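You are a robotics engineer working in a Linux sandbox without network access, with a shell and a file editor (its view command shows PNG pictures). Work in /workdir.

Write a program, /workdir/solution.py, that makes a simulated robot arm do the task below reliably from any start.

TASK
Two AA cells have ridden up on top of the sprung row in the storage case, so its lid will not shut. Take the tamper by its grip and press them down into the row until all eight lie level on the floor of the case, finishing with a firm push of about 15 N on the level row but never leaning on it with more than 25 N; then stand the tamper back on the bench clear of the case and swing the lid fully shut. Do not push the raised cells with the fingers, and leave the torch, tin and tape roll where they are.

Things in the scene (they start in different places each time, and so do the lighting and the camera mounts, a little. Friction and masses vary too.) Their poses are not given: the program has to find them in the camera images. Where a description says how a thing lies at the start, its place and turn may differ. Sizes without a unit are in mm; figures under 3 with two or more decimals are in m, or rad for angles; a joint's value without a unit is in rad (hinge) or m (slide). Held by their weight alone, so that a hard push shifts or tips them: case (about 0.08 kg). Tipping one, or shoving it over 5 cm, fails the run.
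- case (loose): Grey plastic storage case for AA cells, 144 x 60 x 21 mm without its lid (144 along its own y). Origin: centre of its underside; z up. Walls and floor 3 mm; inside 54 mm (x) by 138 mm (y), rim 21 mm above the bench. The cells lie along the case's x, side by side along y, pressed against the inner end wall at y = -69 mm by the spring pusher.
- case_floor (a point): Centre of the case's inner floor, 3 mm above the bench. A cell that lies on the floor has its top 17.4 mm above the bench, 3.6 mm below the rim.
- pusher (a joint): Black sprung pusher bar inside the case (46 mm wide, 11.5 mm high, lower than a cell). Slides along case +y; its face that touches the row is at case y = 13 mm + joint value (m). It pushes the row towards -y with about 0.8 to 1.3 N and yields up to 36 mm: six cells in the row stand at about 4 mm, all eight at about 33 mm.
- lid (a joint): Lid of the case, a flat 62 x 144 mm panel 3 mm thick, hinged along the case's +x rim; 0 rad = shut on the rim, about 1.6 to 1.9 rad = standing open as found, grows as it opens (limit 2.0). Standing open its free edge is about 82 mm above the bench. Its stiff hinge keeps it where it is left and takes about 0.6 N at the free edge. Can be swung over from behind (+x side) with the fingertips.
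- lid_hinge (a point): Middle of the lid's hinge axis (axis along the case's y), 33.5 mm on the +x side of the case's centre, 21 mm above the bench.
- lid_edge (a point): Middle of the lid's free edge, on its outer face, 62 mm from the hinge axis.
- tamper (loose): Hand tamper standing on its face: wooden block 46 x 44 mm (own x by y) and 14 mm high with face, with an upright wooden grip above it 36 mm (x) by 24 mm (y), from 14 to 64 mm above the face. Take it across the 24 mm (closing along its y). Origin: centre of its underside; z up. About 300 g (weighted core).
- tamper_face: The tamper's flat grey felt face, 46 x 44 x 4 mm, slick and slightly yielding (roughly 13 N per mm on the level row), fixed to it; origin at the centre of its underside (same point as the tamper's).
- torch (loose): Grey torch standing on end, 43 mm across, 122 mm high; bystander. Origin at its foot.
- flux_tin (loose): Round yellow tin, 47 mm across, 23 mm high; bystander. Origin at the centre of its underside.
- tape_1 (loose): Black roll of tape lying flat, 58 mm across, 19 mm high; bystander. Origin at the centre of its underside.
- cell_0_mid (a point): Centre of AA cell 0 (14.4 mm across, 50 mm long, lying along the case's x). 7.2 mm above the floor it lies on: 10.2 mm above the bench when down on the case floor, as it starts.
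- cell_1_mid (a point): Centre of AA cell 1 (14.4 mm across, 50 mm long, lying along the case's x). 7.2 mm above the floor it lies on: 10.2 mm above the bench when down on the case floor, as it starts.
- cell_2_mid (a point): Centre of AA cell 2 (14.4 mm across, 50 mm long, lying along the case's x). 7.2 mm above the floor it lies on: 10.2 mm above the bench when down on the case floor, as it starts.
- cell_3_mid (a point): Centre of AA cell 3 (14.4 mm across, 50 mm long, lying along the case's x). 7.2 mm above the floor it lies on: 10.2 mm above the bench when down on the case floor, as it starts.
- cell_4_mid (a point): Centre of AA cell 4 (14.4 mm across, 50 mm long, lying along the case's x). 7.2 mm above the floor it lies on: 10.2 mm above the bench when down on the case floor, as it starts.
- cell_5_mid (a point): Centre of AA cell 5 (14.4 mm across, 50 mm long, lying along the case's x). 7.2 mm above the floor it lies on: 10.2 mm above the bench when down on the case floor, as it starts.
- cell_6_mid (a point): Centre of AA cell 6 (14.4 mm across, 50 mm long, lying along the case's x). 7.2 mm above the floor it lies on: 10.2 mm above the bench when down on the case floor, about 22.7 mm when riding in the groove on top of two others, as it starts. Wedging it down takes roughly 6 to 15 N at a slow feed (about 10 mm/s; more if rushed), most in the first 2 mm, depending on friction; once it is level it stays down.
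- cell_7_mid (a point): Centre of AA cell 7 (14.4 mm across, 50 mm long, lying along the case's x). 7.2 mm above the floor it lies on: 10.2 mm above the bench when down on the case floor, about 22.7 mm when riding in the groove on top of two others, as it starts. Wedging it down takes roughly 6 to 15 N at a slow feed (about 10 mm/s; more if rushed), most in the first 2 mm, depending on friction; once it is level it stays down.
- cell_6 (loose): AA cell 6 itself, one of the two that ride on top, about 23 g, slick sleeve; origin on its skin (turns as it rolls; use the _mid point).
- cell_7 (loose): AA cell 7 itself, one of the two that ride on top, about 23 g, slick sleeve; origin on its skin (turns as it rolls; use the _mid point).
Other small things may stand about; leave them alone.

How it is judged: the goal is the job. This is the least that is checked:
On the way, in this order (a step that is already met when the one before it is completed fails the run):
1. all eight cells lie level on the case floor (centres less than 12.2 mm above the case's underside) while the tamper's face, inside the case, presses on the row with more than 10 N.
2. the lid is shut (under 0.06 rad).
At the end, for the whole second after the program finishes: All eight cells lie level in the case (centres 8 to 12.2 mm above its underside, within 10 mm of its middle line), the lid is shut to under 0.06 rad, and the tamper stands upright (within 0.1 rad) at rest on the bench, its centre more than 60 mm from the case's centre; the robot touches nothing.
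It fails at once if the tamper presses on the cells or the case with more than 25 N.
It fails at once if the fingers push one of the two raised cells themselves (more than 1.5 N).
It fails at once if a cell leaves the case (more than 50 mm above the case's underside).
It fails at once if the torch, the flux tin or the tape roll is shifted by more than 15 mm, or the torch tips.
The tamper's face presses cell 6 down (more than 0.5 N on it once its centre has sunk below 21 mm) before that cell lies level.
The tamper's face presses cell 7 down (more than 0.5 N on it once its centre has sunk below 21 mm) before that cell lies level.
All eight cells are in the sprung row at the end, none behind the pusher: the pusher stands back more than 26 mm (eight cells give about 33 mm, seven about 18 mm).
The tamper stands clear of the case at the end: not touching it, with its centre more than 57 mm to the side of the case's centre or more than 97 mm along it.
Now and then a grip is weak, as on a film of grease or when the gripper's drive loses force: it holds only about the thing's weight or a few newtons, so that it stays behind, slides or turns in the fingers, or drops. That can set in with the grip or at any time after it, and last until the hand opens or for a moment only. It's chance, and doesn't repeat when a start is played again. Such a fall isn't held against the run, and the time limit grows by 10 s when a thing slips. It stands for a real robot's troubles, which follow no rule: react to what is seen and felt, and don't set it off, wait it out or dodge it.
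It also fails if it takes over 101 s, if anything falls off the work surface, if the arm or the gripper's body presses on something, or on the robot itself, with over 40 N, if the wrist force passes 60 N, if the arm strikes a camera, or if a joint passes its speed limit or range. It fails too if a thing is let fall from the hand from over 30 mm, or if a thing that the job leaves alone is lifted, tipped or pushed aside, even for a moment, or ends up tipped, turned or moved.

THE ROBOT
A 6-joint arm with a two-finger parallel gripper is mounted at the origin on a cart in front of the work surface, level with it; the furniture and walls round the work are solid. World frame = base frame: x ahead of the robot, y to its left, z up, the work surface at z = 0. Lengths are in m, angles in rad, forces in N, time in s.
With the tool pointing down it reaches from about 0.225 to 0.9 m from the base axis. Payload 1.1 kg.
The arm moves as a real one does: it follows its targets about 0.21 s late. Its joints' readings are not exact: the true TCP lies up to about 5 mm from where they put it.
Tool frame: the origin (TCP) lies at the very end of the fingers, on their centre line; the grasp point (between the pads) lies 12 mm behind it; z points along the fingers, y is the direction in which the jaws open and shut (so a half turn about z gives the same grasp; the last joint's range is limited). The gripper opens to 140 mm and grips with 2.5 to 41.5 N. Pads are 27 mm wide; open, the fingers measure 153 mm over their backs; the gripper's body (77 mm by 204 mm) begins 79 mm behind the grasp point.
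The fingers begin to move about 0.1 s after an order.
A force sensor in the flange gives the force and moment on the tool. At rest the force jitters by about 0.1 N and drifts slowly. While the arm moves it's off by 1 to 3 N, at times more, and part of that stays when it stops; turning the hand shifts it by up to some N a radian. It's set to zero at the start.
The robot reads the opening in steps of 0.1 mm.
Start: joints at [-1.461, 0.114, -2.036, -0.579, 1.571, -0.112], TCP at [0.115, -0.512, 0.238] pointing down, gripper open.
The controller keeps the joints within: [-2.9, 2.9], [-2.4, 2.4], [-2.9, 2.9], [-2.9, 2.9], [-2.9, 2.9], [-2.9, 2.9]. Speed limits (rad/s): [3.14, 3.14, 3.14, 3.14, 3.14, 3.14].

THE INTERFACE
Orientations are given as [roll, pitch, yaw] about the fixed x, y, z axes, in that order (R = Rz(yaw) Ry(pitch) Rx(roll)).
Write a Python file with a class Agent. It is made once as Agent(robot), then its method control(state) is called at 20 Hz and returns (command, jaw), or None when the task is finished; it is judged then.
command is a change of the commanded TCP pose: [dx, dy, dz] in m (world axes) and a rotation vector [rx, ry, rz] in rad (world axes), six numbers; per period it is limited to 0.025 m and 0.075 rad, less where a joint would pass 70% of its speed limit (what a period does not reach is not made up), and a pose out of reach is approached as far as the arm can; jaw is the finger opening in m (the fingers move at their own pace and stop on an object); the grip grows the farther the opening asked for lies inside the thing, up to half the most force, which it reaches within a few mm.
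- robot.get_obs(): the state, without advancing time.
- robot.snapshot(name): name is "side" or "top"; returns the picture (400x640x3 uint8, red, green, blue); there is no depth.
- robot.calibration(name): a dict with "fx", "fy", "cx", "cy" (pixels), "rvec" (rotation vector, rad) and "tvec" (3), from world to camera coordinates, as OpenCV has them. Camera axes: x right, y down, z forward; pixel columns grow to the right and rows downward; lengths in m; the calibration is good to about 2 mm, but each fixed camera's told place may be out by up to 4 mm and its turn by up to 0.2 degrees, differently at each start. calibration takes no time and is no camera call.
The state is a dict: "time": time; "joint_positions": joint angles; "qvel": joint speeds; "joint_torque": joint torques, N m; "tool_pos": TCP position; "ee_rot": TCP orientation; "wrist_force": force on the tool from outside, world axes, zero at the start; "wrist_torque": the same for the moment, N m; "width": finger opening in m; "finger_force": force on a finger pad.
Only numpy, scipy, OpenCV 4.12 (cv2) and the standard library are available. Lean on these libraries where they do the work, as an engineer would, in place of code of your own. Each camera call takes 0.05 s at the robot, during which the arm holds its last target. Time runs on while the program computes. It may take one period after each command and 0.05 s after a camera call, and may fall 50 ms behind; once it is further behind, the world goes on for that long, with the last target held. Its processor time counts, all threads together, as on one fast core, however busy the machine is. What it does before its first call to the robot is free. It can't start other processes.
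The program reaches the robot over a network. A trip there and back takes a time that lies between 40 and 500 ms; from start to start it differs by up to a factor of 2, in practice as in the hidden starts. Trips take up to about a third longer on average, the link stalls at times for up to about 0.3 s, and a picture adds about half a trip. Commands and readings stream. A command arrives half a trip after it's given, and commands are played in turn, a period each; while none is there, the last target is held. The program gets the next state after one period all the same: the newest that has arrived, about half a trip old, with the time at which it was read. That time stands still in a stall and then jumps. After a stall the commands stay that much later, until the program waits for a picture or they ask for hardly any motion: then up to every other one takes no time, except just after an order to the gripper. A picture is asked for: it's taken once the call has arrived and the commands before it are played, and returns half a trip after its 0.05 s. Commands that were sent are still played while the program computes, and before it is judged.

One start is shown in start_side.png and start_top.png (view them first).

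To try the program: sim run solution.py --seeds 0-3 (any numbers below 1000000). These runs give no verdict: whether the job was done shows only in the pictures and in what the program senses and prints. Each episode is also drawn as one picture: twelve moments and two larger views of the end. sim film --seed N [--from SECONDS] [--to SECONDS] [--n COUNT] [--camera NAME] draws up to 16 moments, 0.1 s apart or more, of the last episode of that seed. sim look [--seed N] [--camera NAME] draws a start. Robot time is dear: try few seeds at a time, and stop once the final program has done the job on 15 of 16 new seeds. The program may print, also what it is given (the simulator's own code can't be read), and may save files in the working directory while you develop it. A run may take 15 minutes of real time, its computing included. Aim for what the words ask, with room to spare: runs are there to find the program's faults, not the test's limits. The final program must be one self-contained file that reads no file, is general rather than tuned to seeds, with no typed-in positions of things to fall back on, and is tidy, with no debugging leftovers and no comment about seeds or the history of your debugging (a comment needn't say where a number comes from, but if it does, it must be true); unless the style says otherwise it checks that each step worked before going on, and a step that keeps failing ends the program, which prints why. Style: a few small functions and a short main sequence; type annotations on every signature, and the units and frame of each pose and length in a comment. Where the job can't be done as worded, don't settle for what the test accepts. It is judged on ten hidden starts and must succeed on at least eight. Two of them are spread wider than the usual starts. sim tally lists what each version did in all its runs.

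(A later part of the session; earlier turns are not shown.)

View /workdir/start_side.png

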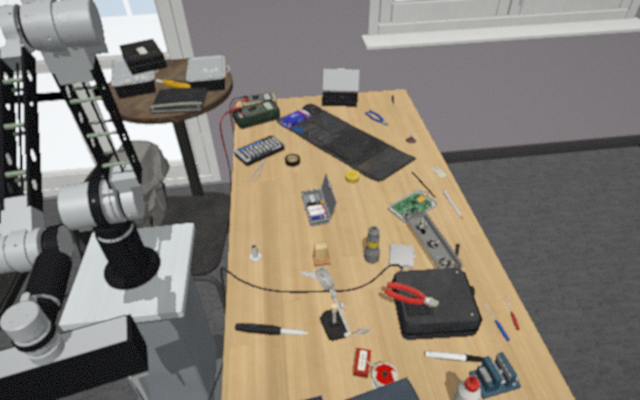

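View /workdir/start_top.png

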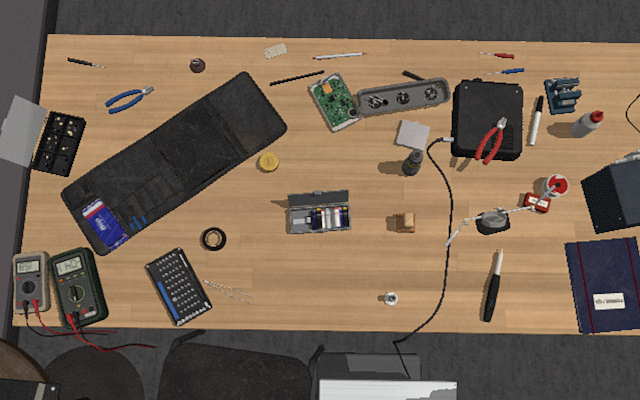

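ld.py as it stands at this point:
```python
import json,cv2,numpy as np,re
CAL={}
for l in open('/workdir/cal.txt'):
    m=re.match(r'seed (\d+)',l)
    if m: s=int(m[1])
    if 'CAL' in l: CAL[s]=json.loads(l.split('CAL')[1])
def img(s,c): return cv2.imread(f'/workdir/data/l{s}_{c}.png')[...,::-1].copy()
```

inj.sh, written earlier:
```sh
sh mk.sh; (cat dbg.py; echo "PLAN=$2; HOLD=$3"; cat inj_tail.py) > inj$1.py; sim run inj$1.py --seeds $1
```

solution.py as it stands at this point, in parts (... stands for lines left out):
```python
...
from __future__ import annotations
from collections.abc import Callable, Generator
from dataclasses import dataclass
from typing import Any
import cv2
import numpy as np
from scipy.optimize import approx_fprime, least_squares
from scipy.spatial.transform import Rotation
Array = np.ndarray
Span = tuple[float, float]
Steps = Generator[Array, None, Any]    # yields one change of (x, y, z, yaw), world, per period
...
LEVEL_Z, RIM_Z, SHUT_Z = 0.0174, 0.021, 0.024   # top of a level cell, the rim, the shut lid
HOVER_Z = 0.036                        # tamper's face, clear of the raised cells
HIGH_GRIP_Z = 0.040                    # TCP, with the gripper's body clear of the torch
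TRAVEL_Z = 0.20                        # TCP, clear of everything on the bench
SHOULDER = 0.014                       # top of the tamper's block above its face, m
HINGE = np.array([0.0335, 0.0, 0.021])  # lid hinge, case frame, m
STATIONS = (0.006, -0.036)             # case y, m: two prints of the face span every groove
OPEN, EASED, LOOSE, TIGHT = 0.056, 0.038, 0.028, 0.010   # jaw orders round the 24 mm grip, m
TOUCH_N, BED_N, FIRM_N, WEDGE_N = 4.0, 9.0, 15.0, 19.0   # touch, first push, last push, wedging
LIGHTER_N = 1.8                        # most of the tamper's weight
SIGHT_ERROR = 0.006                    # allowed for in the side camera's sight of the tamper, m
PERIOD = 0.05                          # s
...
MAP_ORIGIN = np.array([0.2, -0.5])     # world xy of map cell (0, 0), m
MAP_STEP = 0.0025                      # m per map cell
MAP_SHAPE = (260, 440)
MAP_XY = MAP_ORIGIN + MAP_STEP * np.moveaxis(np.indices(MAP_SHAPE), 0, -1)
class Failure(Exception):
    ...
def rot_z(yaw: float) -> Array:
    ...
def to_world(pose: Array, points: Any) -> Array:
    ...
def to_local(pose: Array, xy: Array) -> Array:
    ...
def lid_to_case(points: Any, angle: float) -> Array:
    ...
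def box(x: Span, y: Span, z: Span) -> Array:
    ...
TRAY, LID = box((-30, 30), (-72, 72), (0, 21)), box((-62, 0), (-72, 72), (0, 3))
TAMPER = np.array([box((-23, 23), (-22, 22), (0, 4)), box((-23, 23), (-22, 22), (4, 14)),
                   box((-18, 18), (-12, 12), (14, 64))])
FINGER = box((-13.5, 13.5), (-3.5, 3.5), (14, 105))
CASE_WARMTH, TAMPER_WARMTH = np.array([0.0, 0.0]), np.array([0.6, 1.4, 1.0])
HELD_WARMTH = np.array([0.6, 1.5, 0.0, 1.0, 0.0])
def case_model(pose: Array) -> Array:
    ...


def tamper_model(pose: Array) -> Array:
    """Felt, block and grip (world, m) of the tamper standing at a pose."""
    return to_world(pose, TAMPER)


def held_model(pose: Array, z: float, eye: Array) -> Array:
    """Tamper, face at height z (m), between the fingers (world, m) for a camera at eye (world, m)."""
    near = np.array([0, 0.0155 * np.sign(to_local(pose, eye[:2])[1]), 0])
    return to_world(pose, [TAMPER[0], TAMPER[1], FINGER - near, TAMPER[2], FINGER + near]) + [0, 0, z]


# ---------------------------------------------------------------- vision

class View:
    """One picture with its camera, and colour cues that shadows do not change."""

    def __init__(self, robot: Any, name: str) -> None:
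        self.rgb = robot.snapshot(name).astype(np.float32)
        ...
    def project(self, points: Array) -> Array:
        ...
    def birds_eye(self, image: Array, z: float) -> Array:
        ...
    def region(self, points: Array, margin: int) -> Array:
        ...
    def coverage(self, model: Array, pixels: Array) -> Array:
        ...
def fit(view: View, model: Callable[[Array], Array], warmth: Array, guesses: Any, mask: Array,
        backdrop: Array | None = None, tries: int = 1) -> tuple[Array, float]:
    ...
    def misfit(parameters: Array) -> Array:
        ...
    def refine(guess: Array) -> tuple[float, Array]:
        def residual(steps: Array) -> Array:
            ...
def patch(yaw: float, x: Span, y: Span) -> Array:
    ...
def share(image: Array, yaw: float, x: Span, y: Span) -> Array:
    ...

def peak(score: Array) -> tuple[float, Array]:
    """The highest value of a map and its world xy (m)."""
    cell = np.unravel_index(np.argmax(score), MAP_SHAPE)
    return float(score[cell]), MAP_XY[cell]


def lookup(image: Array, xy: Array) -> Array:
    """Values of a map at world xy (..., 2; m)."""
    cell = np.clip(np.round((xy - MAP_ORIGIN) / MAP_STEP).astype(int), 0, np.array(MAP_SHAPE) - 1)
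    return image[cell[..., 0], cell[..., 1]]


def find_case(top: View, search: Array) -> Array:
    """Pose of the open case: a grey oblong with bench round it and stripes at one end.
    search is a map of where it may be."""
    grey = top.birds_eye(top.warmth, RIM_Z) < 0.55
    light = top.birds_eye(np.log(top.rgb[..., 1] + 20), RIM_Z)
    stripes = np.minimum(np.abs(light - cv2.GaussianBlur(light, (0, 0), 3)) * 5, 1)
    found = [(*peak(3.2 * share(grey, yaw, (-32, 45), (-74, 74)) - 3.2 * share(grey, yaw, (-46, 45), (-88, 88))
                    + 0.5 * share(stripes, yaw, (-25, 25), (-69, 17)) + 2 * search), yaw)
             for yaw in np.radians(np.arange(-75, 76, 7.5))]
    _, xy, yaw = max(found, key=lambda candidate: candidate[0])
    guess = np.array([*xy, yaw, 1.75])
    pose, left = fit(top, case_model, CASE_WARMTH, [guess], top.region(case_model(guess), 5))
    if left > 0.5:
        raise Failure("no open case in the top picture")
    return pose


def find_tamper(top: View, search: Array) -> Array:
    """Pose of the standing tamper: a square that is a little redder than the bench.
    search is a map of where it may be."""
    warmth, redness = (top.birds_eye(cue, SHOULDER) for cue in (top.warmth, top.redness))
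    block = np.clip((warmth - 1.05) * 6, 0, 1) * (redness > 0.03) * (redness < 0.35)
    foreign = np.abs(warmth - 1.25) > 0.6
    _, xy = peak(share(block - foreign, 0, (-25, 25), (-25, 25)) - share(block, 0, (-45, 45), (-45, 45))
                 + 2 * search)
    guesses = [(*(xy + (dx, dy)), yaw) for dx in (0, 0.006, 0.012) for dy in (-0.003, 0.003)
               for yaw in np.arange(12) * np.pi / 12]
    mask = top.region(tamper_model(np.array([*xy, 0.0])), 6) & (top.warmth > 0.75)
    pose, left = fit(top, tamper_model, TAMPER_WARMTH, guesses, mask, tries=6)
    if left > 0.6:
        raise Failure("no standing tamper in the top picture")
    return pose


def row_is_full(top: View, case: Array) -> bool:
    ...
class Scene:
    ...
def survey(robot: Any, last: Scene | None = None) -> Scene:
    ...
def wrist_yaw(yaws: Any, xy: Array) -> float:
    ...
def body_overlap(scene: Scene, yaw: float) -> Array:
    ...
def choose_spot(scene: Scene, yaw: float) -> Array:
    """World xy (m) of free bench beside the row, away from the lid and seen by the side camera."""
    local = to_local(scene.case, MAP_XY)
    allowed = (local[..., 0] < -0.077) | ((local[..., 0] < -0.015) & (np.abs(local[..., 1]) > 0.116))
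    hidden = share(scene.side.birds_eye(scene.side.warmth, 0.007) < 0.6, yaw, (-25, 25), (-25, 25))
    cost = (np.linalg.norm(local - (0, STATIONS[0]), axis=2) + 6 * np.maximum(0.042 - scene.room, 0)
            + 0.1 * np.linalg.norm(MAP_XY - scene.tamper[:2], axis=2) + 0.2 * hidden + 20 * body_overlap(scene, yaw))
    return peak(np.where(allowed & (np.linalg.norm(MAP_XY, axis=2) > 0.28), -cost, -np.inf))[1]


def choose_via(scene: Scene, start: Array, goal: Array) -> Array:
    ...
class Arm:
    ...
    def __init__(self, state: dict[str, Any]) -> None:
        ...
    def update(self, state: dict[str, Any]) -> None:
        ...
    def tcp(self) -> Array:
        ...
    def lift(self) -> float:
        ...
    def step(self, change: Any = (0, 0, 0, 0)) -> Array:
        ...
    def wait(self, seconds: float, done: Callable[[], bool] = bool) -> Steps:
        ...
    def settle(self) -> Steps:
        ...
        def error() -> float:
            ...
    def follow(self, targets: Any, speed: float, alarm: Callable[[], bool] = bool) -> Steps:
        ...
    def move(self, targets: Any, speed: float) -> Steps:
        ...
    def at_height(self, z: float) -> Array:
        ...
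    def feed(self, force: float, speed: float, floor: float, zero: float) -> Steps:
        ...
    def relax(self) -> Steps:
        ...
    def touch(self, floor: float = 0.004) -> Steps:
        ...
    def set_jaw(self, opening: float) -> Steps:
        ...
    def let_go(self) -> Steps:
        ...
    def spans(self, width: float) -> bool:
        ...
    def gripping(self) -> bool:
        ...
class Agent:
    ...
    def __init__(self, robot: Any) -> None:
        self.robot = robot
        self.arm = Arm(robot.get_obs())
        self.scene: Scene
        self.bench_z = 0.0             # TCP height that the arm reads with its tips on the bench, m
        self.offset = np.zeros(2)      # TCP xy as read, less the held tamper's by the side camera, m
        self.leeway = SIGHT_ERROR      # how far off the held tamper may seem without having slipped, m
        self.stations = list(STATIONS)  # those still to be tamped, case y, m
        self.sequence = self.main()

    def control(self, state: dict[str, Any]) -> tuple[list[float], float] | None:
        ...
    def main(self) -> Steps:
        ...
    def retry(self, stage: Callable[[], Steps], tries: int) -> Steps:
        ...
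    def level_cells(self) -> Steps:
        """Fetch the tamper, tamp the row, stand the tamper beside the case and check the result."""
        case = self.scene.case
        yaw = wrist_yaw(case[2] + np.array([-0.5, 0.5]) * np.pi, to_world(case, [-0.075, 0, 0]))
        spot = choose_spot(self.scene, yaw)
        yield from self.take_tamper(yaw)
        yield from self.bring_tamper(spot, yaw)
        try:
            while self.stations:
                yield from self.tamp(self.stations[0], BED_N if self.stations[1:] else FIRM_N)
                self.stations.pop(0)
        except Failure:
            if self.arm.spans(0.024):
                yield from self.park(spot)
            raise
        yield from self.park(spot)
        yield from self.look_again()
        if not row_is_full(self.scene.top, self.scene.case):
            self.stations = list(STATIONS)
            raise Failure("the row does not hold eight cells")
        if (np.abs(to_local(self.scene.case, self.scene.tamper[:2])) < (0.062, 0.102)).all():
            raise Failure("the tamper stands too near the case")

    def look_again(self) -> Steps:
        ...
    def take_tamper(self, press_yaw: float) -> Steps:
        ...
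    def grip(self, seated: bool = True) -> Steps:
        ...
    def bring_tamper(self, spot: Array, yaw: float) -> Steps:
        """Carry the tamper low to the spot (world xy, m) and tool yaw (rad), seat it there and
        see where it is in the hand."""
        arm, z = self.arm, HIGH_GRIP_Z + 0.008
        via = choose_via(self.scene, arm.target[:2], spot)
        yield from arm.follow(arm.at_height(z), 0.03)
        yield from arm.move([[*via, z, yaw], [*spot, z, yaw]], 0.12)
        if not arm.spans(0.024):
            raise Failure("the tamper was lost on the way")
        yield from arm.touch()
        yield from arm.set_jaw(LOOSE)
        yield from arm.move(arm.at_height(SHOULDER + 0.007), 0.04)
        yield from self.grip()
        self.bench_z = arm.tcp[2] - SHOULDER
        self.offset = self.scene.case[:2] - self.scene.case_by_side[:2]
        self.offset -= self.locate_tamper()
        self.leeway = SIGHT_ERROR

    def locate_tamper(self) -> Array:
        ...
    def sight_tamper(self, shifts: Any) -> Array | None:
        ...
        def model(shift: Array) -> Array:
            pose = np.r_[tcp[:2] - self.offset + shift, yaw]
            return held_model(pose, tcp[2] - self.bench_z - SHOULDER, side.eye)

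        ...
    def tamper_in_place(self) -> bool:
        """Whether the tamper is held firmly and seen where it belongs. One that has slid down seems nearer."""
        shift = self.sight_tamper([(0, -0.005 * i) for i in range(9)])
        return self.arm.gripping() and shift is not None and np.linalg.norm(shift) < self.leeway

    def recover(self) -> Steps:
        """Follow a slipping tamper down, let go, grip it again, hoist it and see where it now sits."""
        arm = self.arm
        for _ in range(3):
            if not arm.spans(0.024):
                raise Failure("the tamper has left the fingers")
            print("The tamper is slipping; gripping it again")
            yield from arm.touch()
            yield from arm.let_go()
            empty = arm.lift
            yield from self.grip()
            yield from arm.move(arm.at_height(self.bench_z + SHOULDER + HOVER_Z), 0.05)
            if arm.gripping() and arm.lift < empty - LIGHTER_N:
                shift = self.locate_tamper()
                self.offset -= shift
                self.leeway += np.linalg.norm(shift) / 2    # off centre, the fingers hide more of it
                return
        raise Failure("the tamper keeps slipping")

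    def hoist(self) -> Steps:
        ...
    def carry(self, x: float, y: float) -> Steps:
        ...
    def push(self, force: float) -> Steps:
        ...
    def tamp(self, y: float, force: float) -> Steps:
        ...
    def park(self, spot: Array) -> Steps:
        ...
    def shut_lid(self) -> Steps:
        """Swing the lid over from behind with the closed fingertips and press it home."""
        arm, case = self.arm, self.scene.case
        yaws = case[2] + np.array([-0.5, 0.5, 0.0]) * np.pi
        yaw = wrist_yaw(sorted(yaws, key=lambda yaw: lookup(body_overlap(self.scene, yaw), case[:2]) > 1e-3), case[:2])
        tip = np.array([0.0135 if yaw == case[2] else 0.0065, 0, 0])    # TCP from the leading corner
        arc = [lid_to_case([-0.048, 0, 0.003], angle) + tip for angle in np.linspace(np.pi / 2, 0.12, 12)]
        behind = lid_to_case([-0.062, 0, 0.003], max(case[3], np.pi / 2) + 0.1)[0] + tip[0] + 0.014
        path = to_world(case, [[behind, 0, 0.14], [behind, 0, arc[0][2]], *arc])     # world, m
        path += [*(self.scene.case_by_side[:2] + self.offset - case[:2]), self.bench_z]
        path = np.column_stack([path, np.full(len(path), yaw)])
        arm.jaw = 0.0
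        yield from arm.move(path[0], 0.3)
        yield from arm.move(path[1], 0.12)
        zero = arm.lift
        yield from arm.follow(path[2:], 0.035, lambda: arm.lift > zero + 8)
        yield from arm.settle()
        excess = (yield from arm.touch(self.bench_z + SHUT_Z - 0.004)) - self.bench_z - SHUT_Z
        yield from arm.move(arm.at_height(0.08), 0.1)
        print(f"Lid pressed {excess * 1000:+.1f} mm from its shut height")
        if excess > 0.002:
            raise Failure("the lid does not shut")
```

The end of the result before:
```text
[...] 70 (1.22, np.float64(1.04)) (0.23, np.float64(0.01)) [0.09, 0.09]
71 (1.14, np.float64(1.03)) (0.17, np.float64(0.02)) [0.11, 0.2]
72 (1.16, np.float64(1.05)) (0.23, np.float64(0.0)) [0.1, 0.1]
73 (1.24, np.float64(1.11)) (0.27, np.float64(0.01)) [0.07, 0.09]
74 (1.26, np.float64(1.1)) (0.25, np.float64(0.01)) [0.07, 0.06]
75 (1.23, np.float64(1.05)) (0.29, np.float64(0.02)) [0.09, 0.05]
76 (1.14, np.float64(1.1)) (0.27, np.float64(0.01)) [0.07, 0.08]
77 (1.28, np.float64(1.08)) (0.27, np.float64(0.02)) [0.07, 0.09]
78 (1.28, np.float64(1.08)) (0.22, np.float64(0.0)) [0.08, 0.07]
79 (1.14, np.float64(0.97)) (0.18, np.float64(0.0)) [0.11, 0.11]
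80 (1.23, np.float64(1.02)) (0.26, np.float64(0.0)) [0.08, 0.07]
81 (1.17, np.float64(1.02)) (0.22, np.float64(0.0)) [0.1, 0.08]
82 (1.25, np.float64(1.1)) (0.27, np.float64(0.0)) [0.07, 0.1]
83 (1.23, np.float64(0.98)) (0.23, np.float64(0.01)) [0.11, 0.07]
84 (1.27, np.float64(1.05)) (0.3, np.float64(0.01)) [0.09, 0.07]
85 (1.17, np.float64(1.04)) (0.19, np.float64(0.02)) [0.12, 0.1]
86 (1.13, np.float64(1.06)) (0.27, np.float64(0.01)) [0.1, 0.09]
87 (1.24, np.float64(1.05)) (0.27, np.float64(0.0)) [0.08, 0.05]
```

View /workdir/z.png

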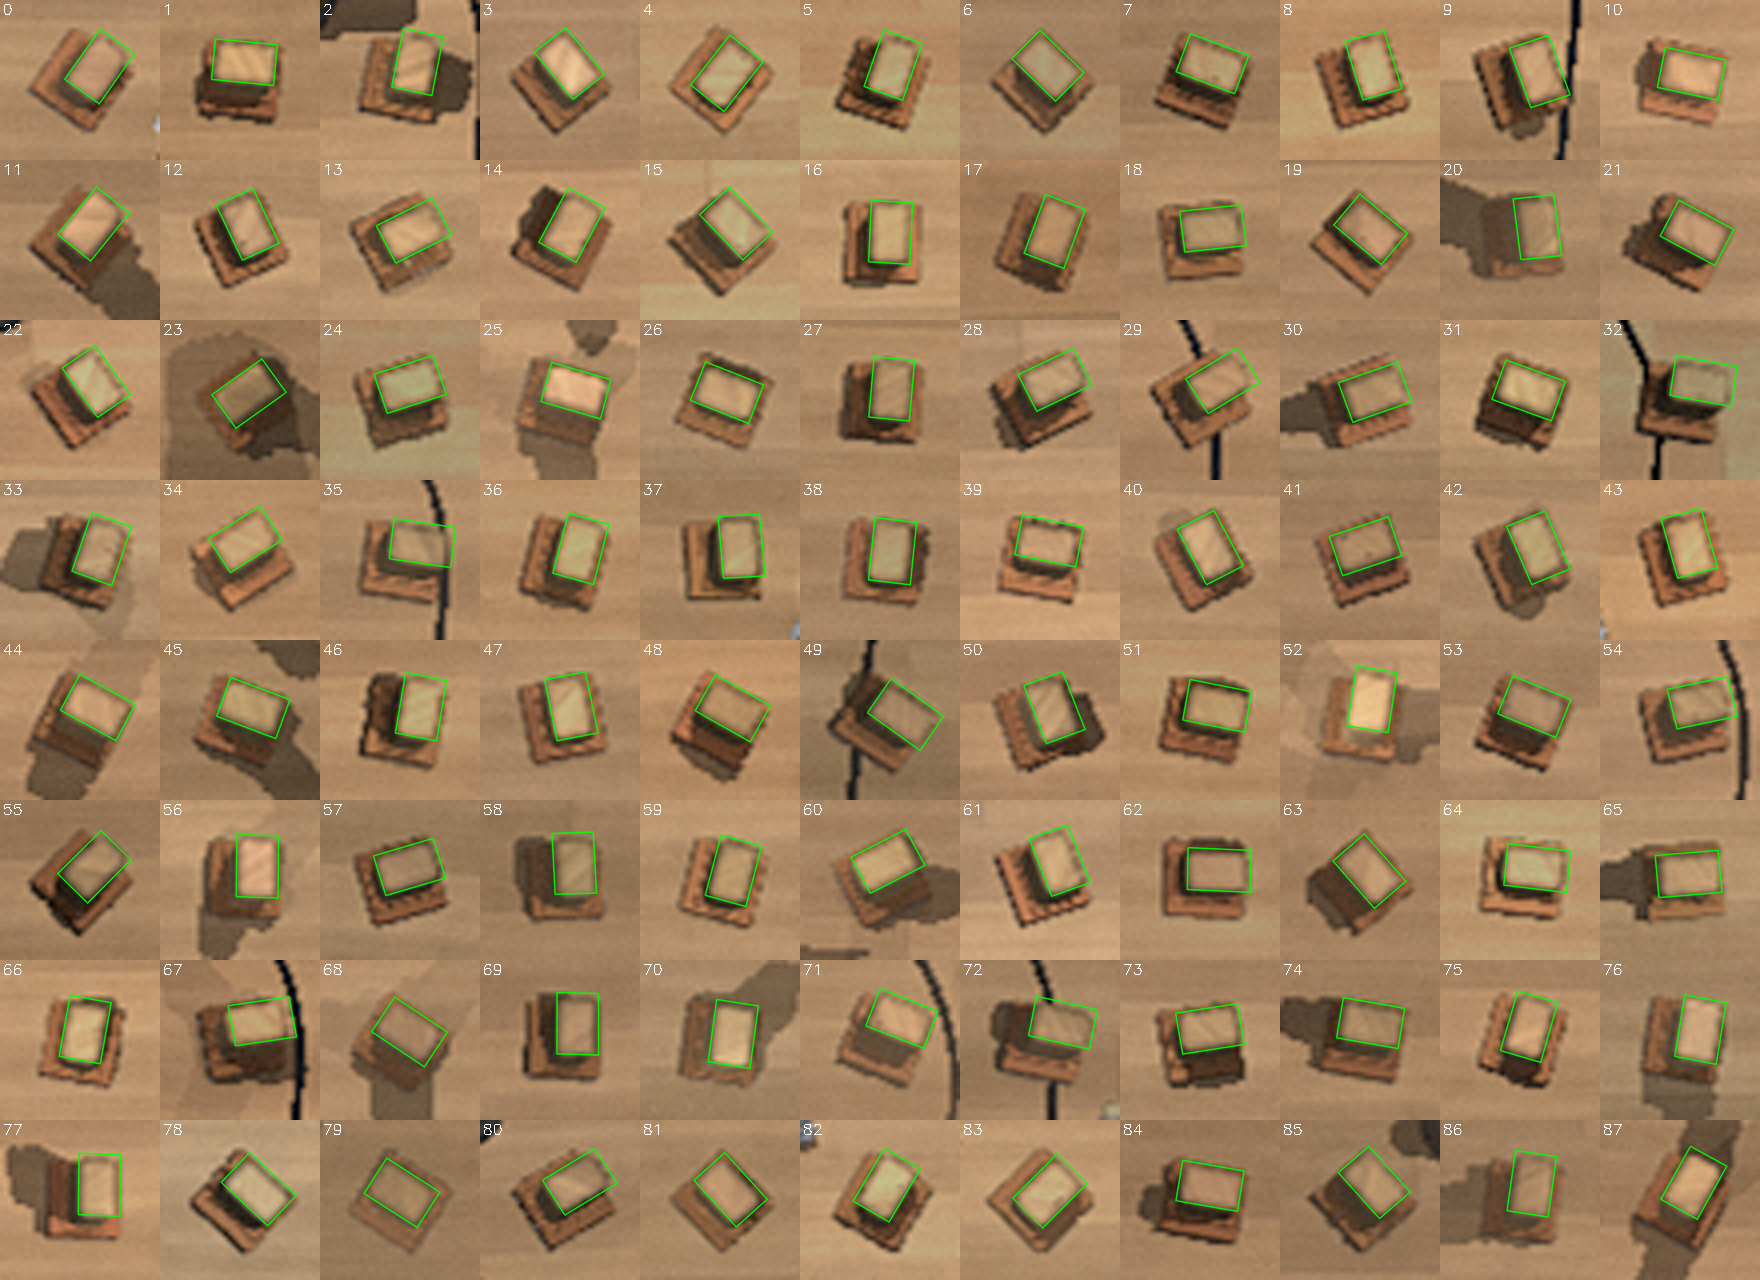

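```bash
cd /workdir; cat > t7.py <<'E'
from ld import *
import solution as S
from solution import *
class R:
    def __init__(s,k): s.k=k
    def snapshot(s,n): return img(s.k,n)
    def calibration(s,n): return CAL.get(s.k,CAL[0])[n]
A=np.ones(MAP_SHAPE,bool);M=[];M2=[]
for s in range(88):
    top=View(R(s),'top');c=find_case(top,A);t=find_tamper(top,A)
    w=top.birds_eye(top.warmth,RIM_Z);grey=w<0.7
    light = top.birds_eye(np.log(top.rgb[..., 1] + 20), RIM_Z)
    stripes = np.minimum(np.abs(light - cv2.GaussianBlur(light, (0, 0), 3)) * 5, 1)
    best=np.max([3.2 * share(grey, yaw, (-32, 45), (-74, 74)) - 3.2 * share(grey, yaw, (-46, 45), (-88, 88))
       +0.5*share(stripes, yaw, (-25, 25), (-69, 17)) -0.7*share(stripes, yaw, (-22, 22), (36, 62))+ np.minimum(3*share(w<-0.4,yaw,(-25,25),(-69,17)),0.3) for yaw in np.radians(np.arange(-75,76,7.5))],axis=0)
    d=np.linalg.norm(MAP_XY-c[:2],axis=2);M.append((round(float(best[d<.012].max()-best[d>.04].max()),2),s,peak(best-9*(d<.04))[1].round(2).tolist()))
    warmth, redness = (top.birds_eye(cue, SHOULDER) for cue in (top.warmth, top.redness))
    base=cv2.medianBlur(np.clip(warmth*100,0,255).astype(np.uint8),31)/100
    block = np.clip((warmth - np.maximum(base,1)-0.05) * 6, 0, 1) * (redness > 0.03) * (redness < 0.35)
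    foreign = np.abs(warmth - 1.25) > 0.6
    sc=share(block - foreign, 0, (-25, 25), (-25, 25)) - share(block, 0, (-45, 45), (-45, 45))
    d=np.linalg.norm(MAP_XY-t[:2],axis=2);M2.append((round(float(sc[d<.02].max()),2),round(float(sc[d>.04].max()),2),s))
print(sorted(M)[:8]);print(sorted(M2,key=lambda m:m[0]-m[1])[:8])
E
python t7.py
```

```text
[(-0.1, 71, [0.34, 0.51]), (-0.09, 68, [0.31, 0.52]), (-0.01, 25, [0.3, 0.5]), (0.0, 34, [0.32, 0.51]), (0.01, 50, [0.82, -0.42]), (0.02, 11, [0.82, -0.44]), (0.02, 73, [0.82, -0.39]), (0.03, 16, [0.49, 0.23])]
[(0.14, 0.06, 20), (0.16, 0.06, 71), (0.2, 0.07, 15), (0.27, 0.14, 24), (0.19, 0.06, 25), (0.18, 0.04, 85), (0.21, 0.06, 42), (0.21, 0.06, 45)]
```

```bash
cd /workdir; cat > t8.py <<'E'
from ld import *
from solution import *
class R:
    def __init__(s,k): s.k=k
    def snapshot(s,n): return img(s.k,n)
    def calibration(s,n): return CAL.get(s.k,CAL[0])[n]
A=np.ones(MAP_SHAPE,bool);M={}
for s in range(88):
    top=View(R(s),'top');c=find_case(top,A);d=np.linalg.norm(MAP_XY-c[:2],axis=2)
    w=top.birds_eye(top.warmth,RIM_Z)
    light = top.birds_eye(np.log(top.rgb[..., 1] + 20), RIM_Z)
    stripes = np.minimum(np.abs(light - cv2.GaussianBlur(light, (0, 0), 3)) * 5, 1)
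    Y=np.radians(np.arange(-75,76,7.5));bright=np.clip((light-np.median(light[w>.8]))+1,0,1)
    T=[(3.2*share(w<.62,y,(-32,45),(-74,74))-3.2*share(w<.62,y,(-46,45),(-88,88)),share(stripes,y,(-25,25),(-69,17)),share(stripes,y,(-20,20),(38,60)),share(bright,y,(-25,25),(-66,66))) for y in Y]
    for k in ((.5,0,0),(.5,.5,0),(.5,0,.7),(.7,.5,.7),(1,.5,1),(.7,0,1),(1,1,1)):
        best=np.max([a+k[0]*b-k[1]*e+k[2]*f for a,b,e,f in T],axis=0)
        M.setdefault(k,[]).append((round(float(best[d<.012].max()-best[d>.04].max()),2),s,peak(best-9*(d<.04))[1].round(2).tolist()))
for k in M: print(k,sorted(M[k])[:4],np.median([m[0] for m in M[k]]))
E
python t8.py
```

```text
(0.5, 0, 0) [(0.04, 25, [0.35, 0.51]), (0.05, 76, [0.38, 0.52]), (0.06, 21, [0.82, 0.15]), (0.07, 13, [0.82, 0.14])] 0.175
(0.5, 0.5, 0) [(0.07, 13, [0.82, 0.15]), (0.07, 21, [0.82, 0.15]), (0.07, 73, [0.5, 0.37]), (0.08, 11, [0.82, -0.44])] 0.16
(0.5, 0, 0.7) [(-0.04, 25, [0.82, 0.14]), (0.03, 76, [0.84, 0.14]), (0.03, 87, [0.84, 0.18]), (0.05, 45, [0.81, 0.17])] 0.18
(0.7, 0.5, 0.7) [(-0.03, 23, [0.56, 0.2]), (-0.02, 68, [0.68, -0.04]), (0.02, 42, [0.58, 0.31]), (0.02, 45, [0.79, 0.17])] 0.16
(1, 0.5, 1) [(-0.1, 76, [0.76, -0.09]), (-0.09, 23, [0.56, 0.2]), (-0.08, 45, [0.73, -0.07]), (-0.07, 25, [0.72, -0.1])] 0.16
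(0.7, 0, 1) [(-0.06, 25, [0.82, 0.14]), (-0.01, 76, [0.84, 0.14]), (-0.01, 87, [0.84, 0.18]), (0.01, 45, [0.81, 0.17])] 0.22
(1, 1, 1) [(-0.29, 68, [0.68, -0.04]), (-0.28, 23, [0.56, 0.2]), (-0.27, 45, [0.73, -0.07]), (-0.27, 76, [0.76, -0.09])] -0.005
```

```bash
cd /workdir; python - <<'E'
s=open('solution.py').read()
def rep(a,b):
    global s
    assert s.count(a)==1,a
    s=s.replace(a,b)
def between(a,b,new):
    global s
    i=s.index(a);j=s.index(b,i) if b else len(s)
    s=s[:i]+new+s[j:]
between("    grey = top.birds_eye(top.warmth, RIM_Z)","    if left > 0.5:",'''    grey = top.birds_eye(top.warmth, RIM_Z) < 0.62
    light = top.birds_eye(np.log(top.rgb[..., 1] + 20), RIM_Z)
    stripes = np.minimum(np.abs(light - cv2.GaussianBlur(light, (0, 0), 3)) * 5, 1)
    yaws = np.radians(np.arange(-75, 76, 7.5))
    scores = np.array([3.2 * (share(grey, yaw, (-32, 45), (-74, 74)) - share(grey, yaw, (-46, 45), (-88, 88)))
                       + 0.5 * share(stripes, yaw, (-25, 25), (-69, 17)) for yaw in yaws])
    fits = []
    while search.any() and len(fits) < 3:      # the bench holds look-alikes, which the model rules out
        xy = peak(np.where(search, scores.max(0), -np.inf))
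        search = search & (np.linalg.norm(MAP_XY - xy, axis=2) > 0.1)
        guess = np.array([*xy, yaws[lookup(scores.argmax(0), xy)], 1.75])
        fits.append(fit(top, case_model, CASE_WARMTH, [guess], top.region(case_model(guess), 7)))
    pose, left = min(fits, key=lambda result: result[1])
''')
between("def peak(","def lookup",'''def peak(score: Array) -> Array:
    """World xy (m) of the highest value of a map."""
    return MAP_XY[np.unravel_index(np.argmax(score), MAP_SHAPE)]


''')
rep("-cost, -np.inf))[1]","-cost, -np.inf))")
between("    block = np.clip((warmth - 1.05)","    guesses = [(*(xy",'''    bench = cv2.medianBlur(np.clip(warmth * 100, 100, 255).astype(np.uint8), 31) / 100
    block = np.clip((warmth - bench - 0.05) * 6, 0, 1) * (redness > 0.03) * (redness < 0.35)
    foreign = np.abs(warmth - 1.25) > 0.6
    score = share(block - foreign, 0, (-25, 25), (-25, 25)) - share(block, 0, (-45, 45), (-45, 45))
    xy = peak(np.where(search, score, -np.inf))
''')
open('solution.py','w').write(s)
E
cat > t9.py <<'E'
from ld import *
import solution as S,time
class R:
    def __init__(s,k): s.k=k
    def snapshot(s,n): return img(s.k,n)
    def calibration(s,n): return CAL.get(s.k,CAL[0])[n]
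of=S.fit;L=[]
def f(*a,**k):
    r=of(*a,**k); L.append(r); return r
S.fit=f;A=np.ones(S.MAP_SHAPE,bool);O=[]
for s in range(88):
    top=S.View(R(s),'top');L.clear();t=time.process_time();S.find_case(top,A);S.find_tamper(top,A)
    O.append((round(min(L[1][1],L[2][1])/L[0][1],2),s,[(r[0].round(2).tolist(),round(r[1],2)) for r in L],round(time.process_time()-t,2)))
for o in sorted(O)[:6]: print(o)
print(max(o[2][3][1] for o in O))
E
export OMP_NUM_THREADS=1 OPENBLAS_NUM_THREADS=1;python t9.py
```

```text
(0.55, 66, [([0.57, 0.33, 0.11, 1.61], 0.11), ([0.83, 0.15, -1.05, 1.59], 0.29), ([0.36, 0.51, -1.01, 2.11], 0.06), ([0.5, 0.1, 2.96], 0.05)], 0.5)
(0.57, 85, [([0.46, 0.15, -0.02, 1.66], 0.12), ([0.83, 0.15, -1.06, 1.62], 0.31), ([0.36, 0.51, -1.02, 2.12], 0.07), ([0.59, 0.01, 0.72], 0.1)], 0.49)
(0.6, 38, [([0.45, 0.25, 0.11, 1.74], 0.13), ([0.82, 0.14, -1.05, 1.62], 0.29), ([0.34, 0.51, -1.03, 2.12], 0.08), ([0.46, 0.02, 3.03], 0.09)], 0.49)
(0.6, 68, [([0.53, 0.3, 0.08, 1.67], 0.14), ([0.34, 0.52, -1.05, 2.12], 0.09), ([0.84, -0.42, 1.36, 1.88], 0.48), ([0.45, 0.04, 0.98], 0.09)], 0.49)
(0.6, 70, [([0.53, 0.19, 0.36, 1.62], 0.09), ([0.83, 0.17, -1.07, 1.65], 0.3), ([0.55, -0.52, 0.19, 3.78], 0.05), ([0.43, -0.02, -0.15], 0.09)], 0.47)
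(0.61, 54, [([0.61, 0.31, 0.06, 1.68], 0.15), ([0.82, 0.16, -1.05, 1.6], 0.31), ([0.36, 0.52, -1.02, 2.1], 0.09), ([0.58, -0.1, 1.78], 0.16)], 0.51)
0.3
```

```bash
cd /workdir; python - <<'E'
s=open('solution.py').read()
def between(a,b,new):
    global s
    i=s.index(a);j=s.index(b,i) if b else len(s)
    s=s[:i]+new+s[j:]
between('    """Pose of the open case:',"    if left > 0.5:",'''    """Pose of the open case: a grey oblong with bench round it, and at one end the stripes of the
    cells with their red and gold caps. search is a map of where it may be."""
    warmth = top.birds_eye(top.warmth, RIM_Z)
    light = top.birds_eye(np.log(top.rgb[..., 1] + 20), RIM_Z)
    stripes = np.minimum(np.abs(light - cv2.GaussianBlur(light, (0, 0), 3)) * 5, 1)
    grey, caps, row = warmth < 0.62, warmth > 1.25, ((-25, 27), (-69, 17))
    yaws = np.radians(np.arange(-75, 76, 7.5))
    scores = np.array([3.2 * (share(grey, yaw, (-32, 45), (-74, 74)) - share(grey, yaw, (-46, 45), (-88, 88)))
                       + 0.5 * share(stripes, yaw, *row) + np.minimum(20 * share(caps, yaw, *row), 0.3)
                       for yaw in yaws])
    xy = peak(np.where(search, scores.max(0), -np.inf))
    guess = np.array([*xy, yaws[lookup(scores.argmax(0), xy)], 1.75])
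    pose, left = fit(top, case_model, CASE_WARMTH, [guess], top.region(case_model(guess), 6))
''')
open('solution.py','w').write(s)
E
cat > t9.py <<'E'
from ld import *
import solution as S,time
class R:
    def __init__(s,k): s.k=k
    def snapshot(s,n): return img(s.k,n)
    def calibration(s,n): return CAL.get(s.k,CAL[0])[n]
of=S.fit;op=S.peak;L=[];P=[]
def f(*a,**k):
    r=of(*a,**k); L.append(r); return r
def pk(sc): P.append(sc);return op(sc)
S.fit=f;S.peak=pk;A=np.ones(S.MAP_SHAPE,bool);O=[];C=[]
for s in range(88):
    top=S.View(R(s),'top');L.clear();P.clear();c=S.find_case(top,A);t=S.find_tamper(top,A);d=np.linalg.norm(S.MAP_XY-c[:2],axis=2)
    O.append((round(float(P[0].max()-P[0][d>.04].max()),2),s,op(P[0]-9*(d<.04)).round(2).tolist(),round(L[0][1],2),round(L[1][1],2)));C.append([*c,*t[:2],S.row_is_full(top,c)])
for o in sorted(O)[:6]: print(o)
print(max(o[3] for o in O),max(o[4] for o in O),np.min(C,0).round(2),np.max(C,0).round(2),np.sum(C,0)[-1])
E
export OMP_NUM_THREADS=1 OPENBLAS_NUM_THREADS=1;python t9.py; rm data/run_*;  sh inj.sh 22 "[('tamp/carry/follow',2,8)]" 20; sh inj.sh 24 "[('bring_tamper/move/follow',1,15)]" 1.0;  sh inj.sh 25 "[('tamp/hoist/move/follow',2,2),('park/carry/follow',1,14)]" 20
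```

```text
(0.27, 25, [0.83, 0.15], 0.14, 0.1)
(0.28, 21, [0.34, -0.5], 0.13, 0.07)
(0.29, 55, [0.54, 0.19], 0.08, 0.07)
(0.29, 76, [0.34, -0.5], 0.07, 0.08)
(0.3, 2, [0.5, 0.06], 0.08, 0.07)
(0.31, 4, [0.46, 0.26], 0.07, 0.07)
0.15 0.3 [ 0.38  0.06 -0.39  1.57  0.41 -0.15  0.  ] [0.63 0.36 0.39 1.92 0.62 0.15 1.  ] 2.0
seed 22: ran (83.99 s, 1.14 s of it while the program computed)
  peaks (forces smoothed over 0.04 s; joint_speed as a share of its limit): {'wrist_N': 15.74, 'joint_speed': 0.59}
  printed:
    0.0 fit2 [449.3, 198.6, 118.5, 1598.1] 0.09
    0.0 fit3 [572.5, -71.3, 611.5] 0.13
    0.0 fit2 [447.1, 206.6] 0.11
    17.3 fit5 [0.3, -1.6] 0.08
    18.8 fit5 [0.4, 0.4] 0.1
    21.5 fit5 [1.1, 0.5] 0.06
    Pushed with 10.9 N, -0.7 mm from the level row
    28.8 fit5 [0.9, 0.9] 0.07
    INJECT tamp/carry/follow 29.4
    30.5 fit5 [1.1, -6.6] 0.06
    The tamper is slipping; gripping it again
    39.4 fit5 [1.0, 18.6] 0.12
    40.2 fit5 [0.2, -0.2] 0.12
    41.6 fit5 [-0.2, -12.4] 0.07
    Pushed with 15.6 N, -1.0 mm from the level row
    50.4 fit5 [-0.2, -11.0] 0.08
    53.2 fit5 [-0.8, -25.3] 0.24
    The tamper is slipping; gripping it again
    65.2 fit5 [-1.6, -0.2] 0.21
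    66.0 fit5 [0.0, -1.0] 0.21
    72.7 fit2 [449.3, 198.5, 119.0, 1598.0] 0.11
    72.7 fit3 [371.3, 194.5, 1701.8] 0.05
    72.7 fit2 [447.3, 205.3] 0.14
    Lid pressed -0.7 mm from its shut height
    Done: cells level, tamper parked, lid shut
    bench_z -1.0 offset [  2.6 -24.9]
seed 22 drawn, picture: /workdir/pics/film_52_22.png
1 run
seed 24: ran (74.66 s, 1.73 s of it while the program computed)
  peaks (forces smoothed over 0.04 s; joint_speed as a share of its limit): {'wrist_N': 12.07, 'joint_speed': 0.34}
  printed:
    0.0 fit2 [573.6, 297.8, 7.9, 1682.9] 0.13
    0.0 fit3 [531.3, 28.4, 1878.3] 0.29
    0.0 fit2 [574.0, 286.7] 0.31
    INJECT bring_tamper/move/follow 7.8
    Trying again: the tamper was lost on the way
    13.3 fit2 [573.5, 297.8, 8.7, 1683.4] 0.13
    13.3 fit3 [519.5, 96.5, 1781.2] 0.28
    13.3 fit2 [574.0, 286.9] 0.31
    29.1 fit5 [-2.6, 3.3] 0.14
    30.7 fit5 [0.4, -0.5] 0.24
    33.4 fit5 [0.1, 0.2] 0.12
    Pushed with 10.1 N, -0.6 mm from the level row
    40.6 fit5 [-0.4, 0.1] 0.11
    42.3 fit5 [0.6, -0.6] 0.07
    Pushed with 14.8 N, -0.7 mm from the level row
    53.3 fit5 [0.8, 0.7] 0.08
    56.0 fit5 [0.0, -0.6] 0.2
    62.8 fit2 [573.6, 297.8, 8.5, 1682.7] 0.16
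    62.8 fit3 [493.6, 292.9, 1590.6] 0.17
    62.8 fit2 [574.0, 286.7] 0.31
    Lid pressed -0.6 mm from its shut height
    Done: cells level, tamper parked, lid shut
    bench_z -1.5 offset [2.2 7.6]
seed 24 drawn, picture: /workdir/pics/film_53_24.png
1 run
seed 25: ran (77.92 s, 1.08 s of it while the program computed)
  peaks (forces smoothed over 0.04 s; joint_speed as a share of its limit): {'wrist_N': 14.29, 'joint_speed': 0.47}
  printed:
    0.0 fit2 [519.7, 88.1, -103.9, 1617.4] 0.14
    0.0 fit3 [469.7, -52.4, 1317.8] 0.09
    0.0 fit2 [522.2, 97.0] 0.1
    15.2 fit5 [0.0, 2.5] 0.08
    16.7 fit5 [0.2, 1.4] 0.07
    19.2 fit5 [-0.6, -0.3] 0.05
    Pushed with 11.0 N, -0.7 mm from the level row
    INJECT tamp/hoist/move/follow 25.4
    26.4 fit5 [-2.1, -15.5] 0.07
    The tamper is slipping; gripping it again
    36.3 fit5 [-0.3, 0.6] 0.05
    38.1 fit5 [-0.2, -0.9] 0.06
    Pushed with 15.0 N, -0.8 mm from the level row
    47.4 fit5 [-0.1, -0.5] 0.06
    INJECT park/carry/follow 48.3
    49.2 fit5 [-0.7, -16.3] 0.21
    The tamper is slipping; gripping it again
    57.7 fit5 [1.0, -1.4] 0.21
    59.5 fit5 [-0.9, 0.2] 0.07
    66.2 fit2 [519.5, 88.3, -103.4, 1622.3] 0.15
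    66.2 fit3 [440.4, 89.8, 1446.3] 0.1
    66.2 fit2 [521.8, 96.5] 0.13
    Lid pressed -0.7 mm from its shut height
    Done: cells level, tamper parked, lid shut
    bench_z -1.1 offset [ -3.2 -10.5]
seed 25 drawn, picture: /workdir/pics/film_54_25.png
1 run
```

```bash
cd /workdir; python - <<'E'
s=open('solution.py').read()
def rep(a,b):
    global s
    assert s.count(a)==1,a
    s=s.replace(a,b)
def between(a,b,new):
    global s
    i=s.index(a);j=s.index(b,i) if b else len(s)
    s=s[:i]+new+s[j:]
between("def held_model","# ---------------------------------------------------------------- vision",'''def held_model(pose: Array, hand: Array, z: float, eye: Array) -> Array:
    """Tamper at a pose with its face at height z (m), and the fingers about world xy hand (m),
    as seen from eye (world, m)."""
    along = np.array([to_local(pose, hand)[0], 0, 0])
    near = np.array([0, 0.0155 * np.sign(to_local(pose, eye[:2])[1]), 0])
    parts = [TAMPER[0], TAMPER[1], FINGER + along - near, TAMPER[2], FINGER + along + near]
    return to_world(pose, parts) + [0, 0, z]


''')
rep("            return held_model(pose, tcp[2]","            hand = pose[:2] if self.hand_offset is None else tcp[:2] - self.hand_offset\n            return held_model(pose, hand, tcp[2]")
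rep('''                shift = self.locate_tamper()
                self.offset -= shift
                self.leeway += np.linalg.norm(shift) / 2    # off centre, the fingers hide more of it
''','''                self.offset = self.offset - self.locate_tamper()
''')
rep('''        self.offset = self.scene.case[:2] - self.scene.case_by_side[:2]
        self.offset -= self.locate_tamper()
        self.leeway = SIGHT_ERROR
''','''        self.offset, self.hand_offset = self.scene.case[:2] - self.scene.case_by_side[:2], None
        self.offset = self.hand_offset = self.offset - self.locate_tamper()
''')
between("        self.leeway = SIGHT_ERROR ","        self.stations = list","        self.hand_offset: Array | None = None    # the same for the fingers, once measured\n")
rep("< self.leeway","< SIGHT_ERROR")
rep("self.scene.case_by_side[:2] + self.offset - case[:2]","self.scene.case_by_side[:2] + self.hand_offset - case[:2]")
open('solution.py','w').write(s)
E
cat > t10.py <<'E'
from ld import *
import solution as S,pickle,types,sys
for f,seed,first in (('data/run_449.pkl',22,(.3,-1.6)),('data/run_519.pkl',25,(0,2.5)),('data/run_573.pkl',24,(-2.6,3.3))):
    log,pics=pickle.load(open(f,'rb'))
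    class R:
        def snapshot(s,n): return s.p
        def calibration(s,n): return CAL[seed][n]
    r=R();A=S.Agent.__new__(S.Agent);A.robot=r;r.p=pics[2][2];A.scene=types.SimpleNamespace(side=S.View(r,'side'));A.bench_z=-.0011
    A.offset=A.hand_offset=pics[0][5][:2]-pics[2][5]-np.array(first)/1e3
    for t,n,rgb,*_ in pics:
        if n!=5: continue
        l=next(l for l in log if l[1]['time']>=t);r.p=rgb;A.arm=types.SimpleNamespace(tcp=l[1]['tool_pos'],target=l[2])
        sh=A.sight_tamper([(0,.005*i) for i in range(-8,6)]);print(seed,round(t,1),None if sh is None else (sh*1e3).round(1))
E
python t10.py
```

```text
22 17.3 [-0. -0.]
22 18.8 [0.3 0.4]
22 21.5 [1.5 0.3]
22 28.8 [1.3 0.7]
22 30.5 [ 0.9 -7.3]
22 39.4 [-0.3 18.8]
22 40.2 [-0.3 18.8]
22 41.6 [ 0.6 10.2]
22 50.4 [ 0.4 12.3]
22 53.2 [-2.4 19.5]
22 65.2 [-1.8 19.8]
22 66.0 [-1.9 19.3]
25 15.2 [0.  0.1]
25 16.7 [0.3 1.8]
25 19.2 [-0.5 -0.6]
25 26.4 [ -2.2 -17. ]
25 36.3 [-0.3  0.6]
25 38.1 [-0.5 -0.1]
25 47.4 [-0.3  0.3]
25 49.2 [ -2.  -17.1]
25 57.7 [ 0.7 -0.8]
25 59.5 [-0.3 -0.6]
24 29.1 [ 0.1 -0.2]
24 30.7 [ 0.2 -0.2]
24 33.4 [ 0.3 -0.6]
24 40.6 [-0.2 -0.9]
24 42.3 [ 0.7 -1.7]
24 53.3 [ 0.9 -0.7]
24 56.0 [-0.2 -0.5]
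```

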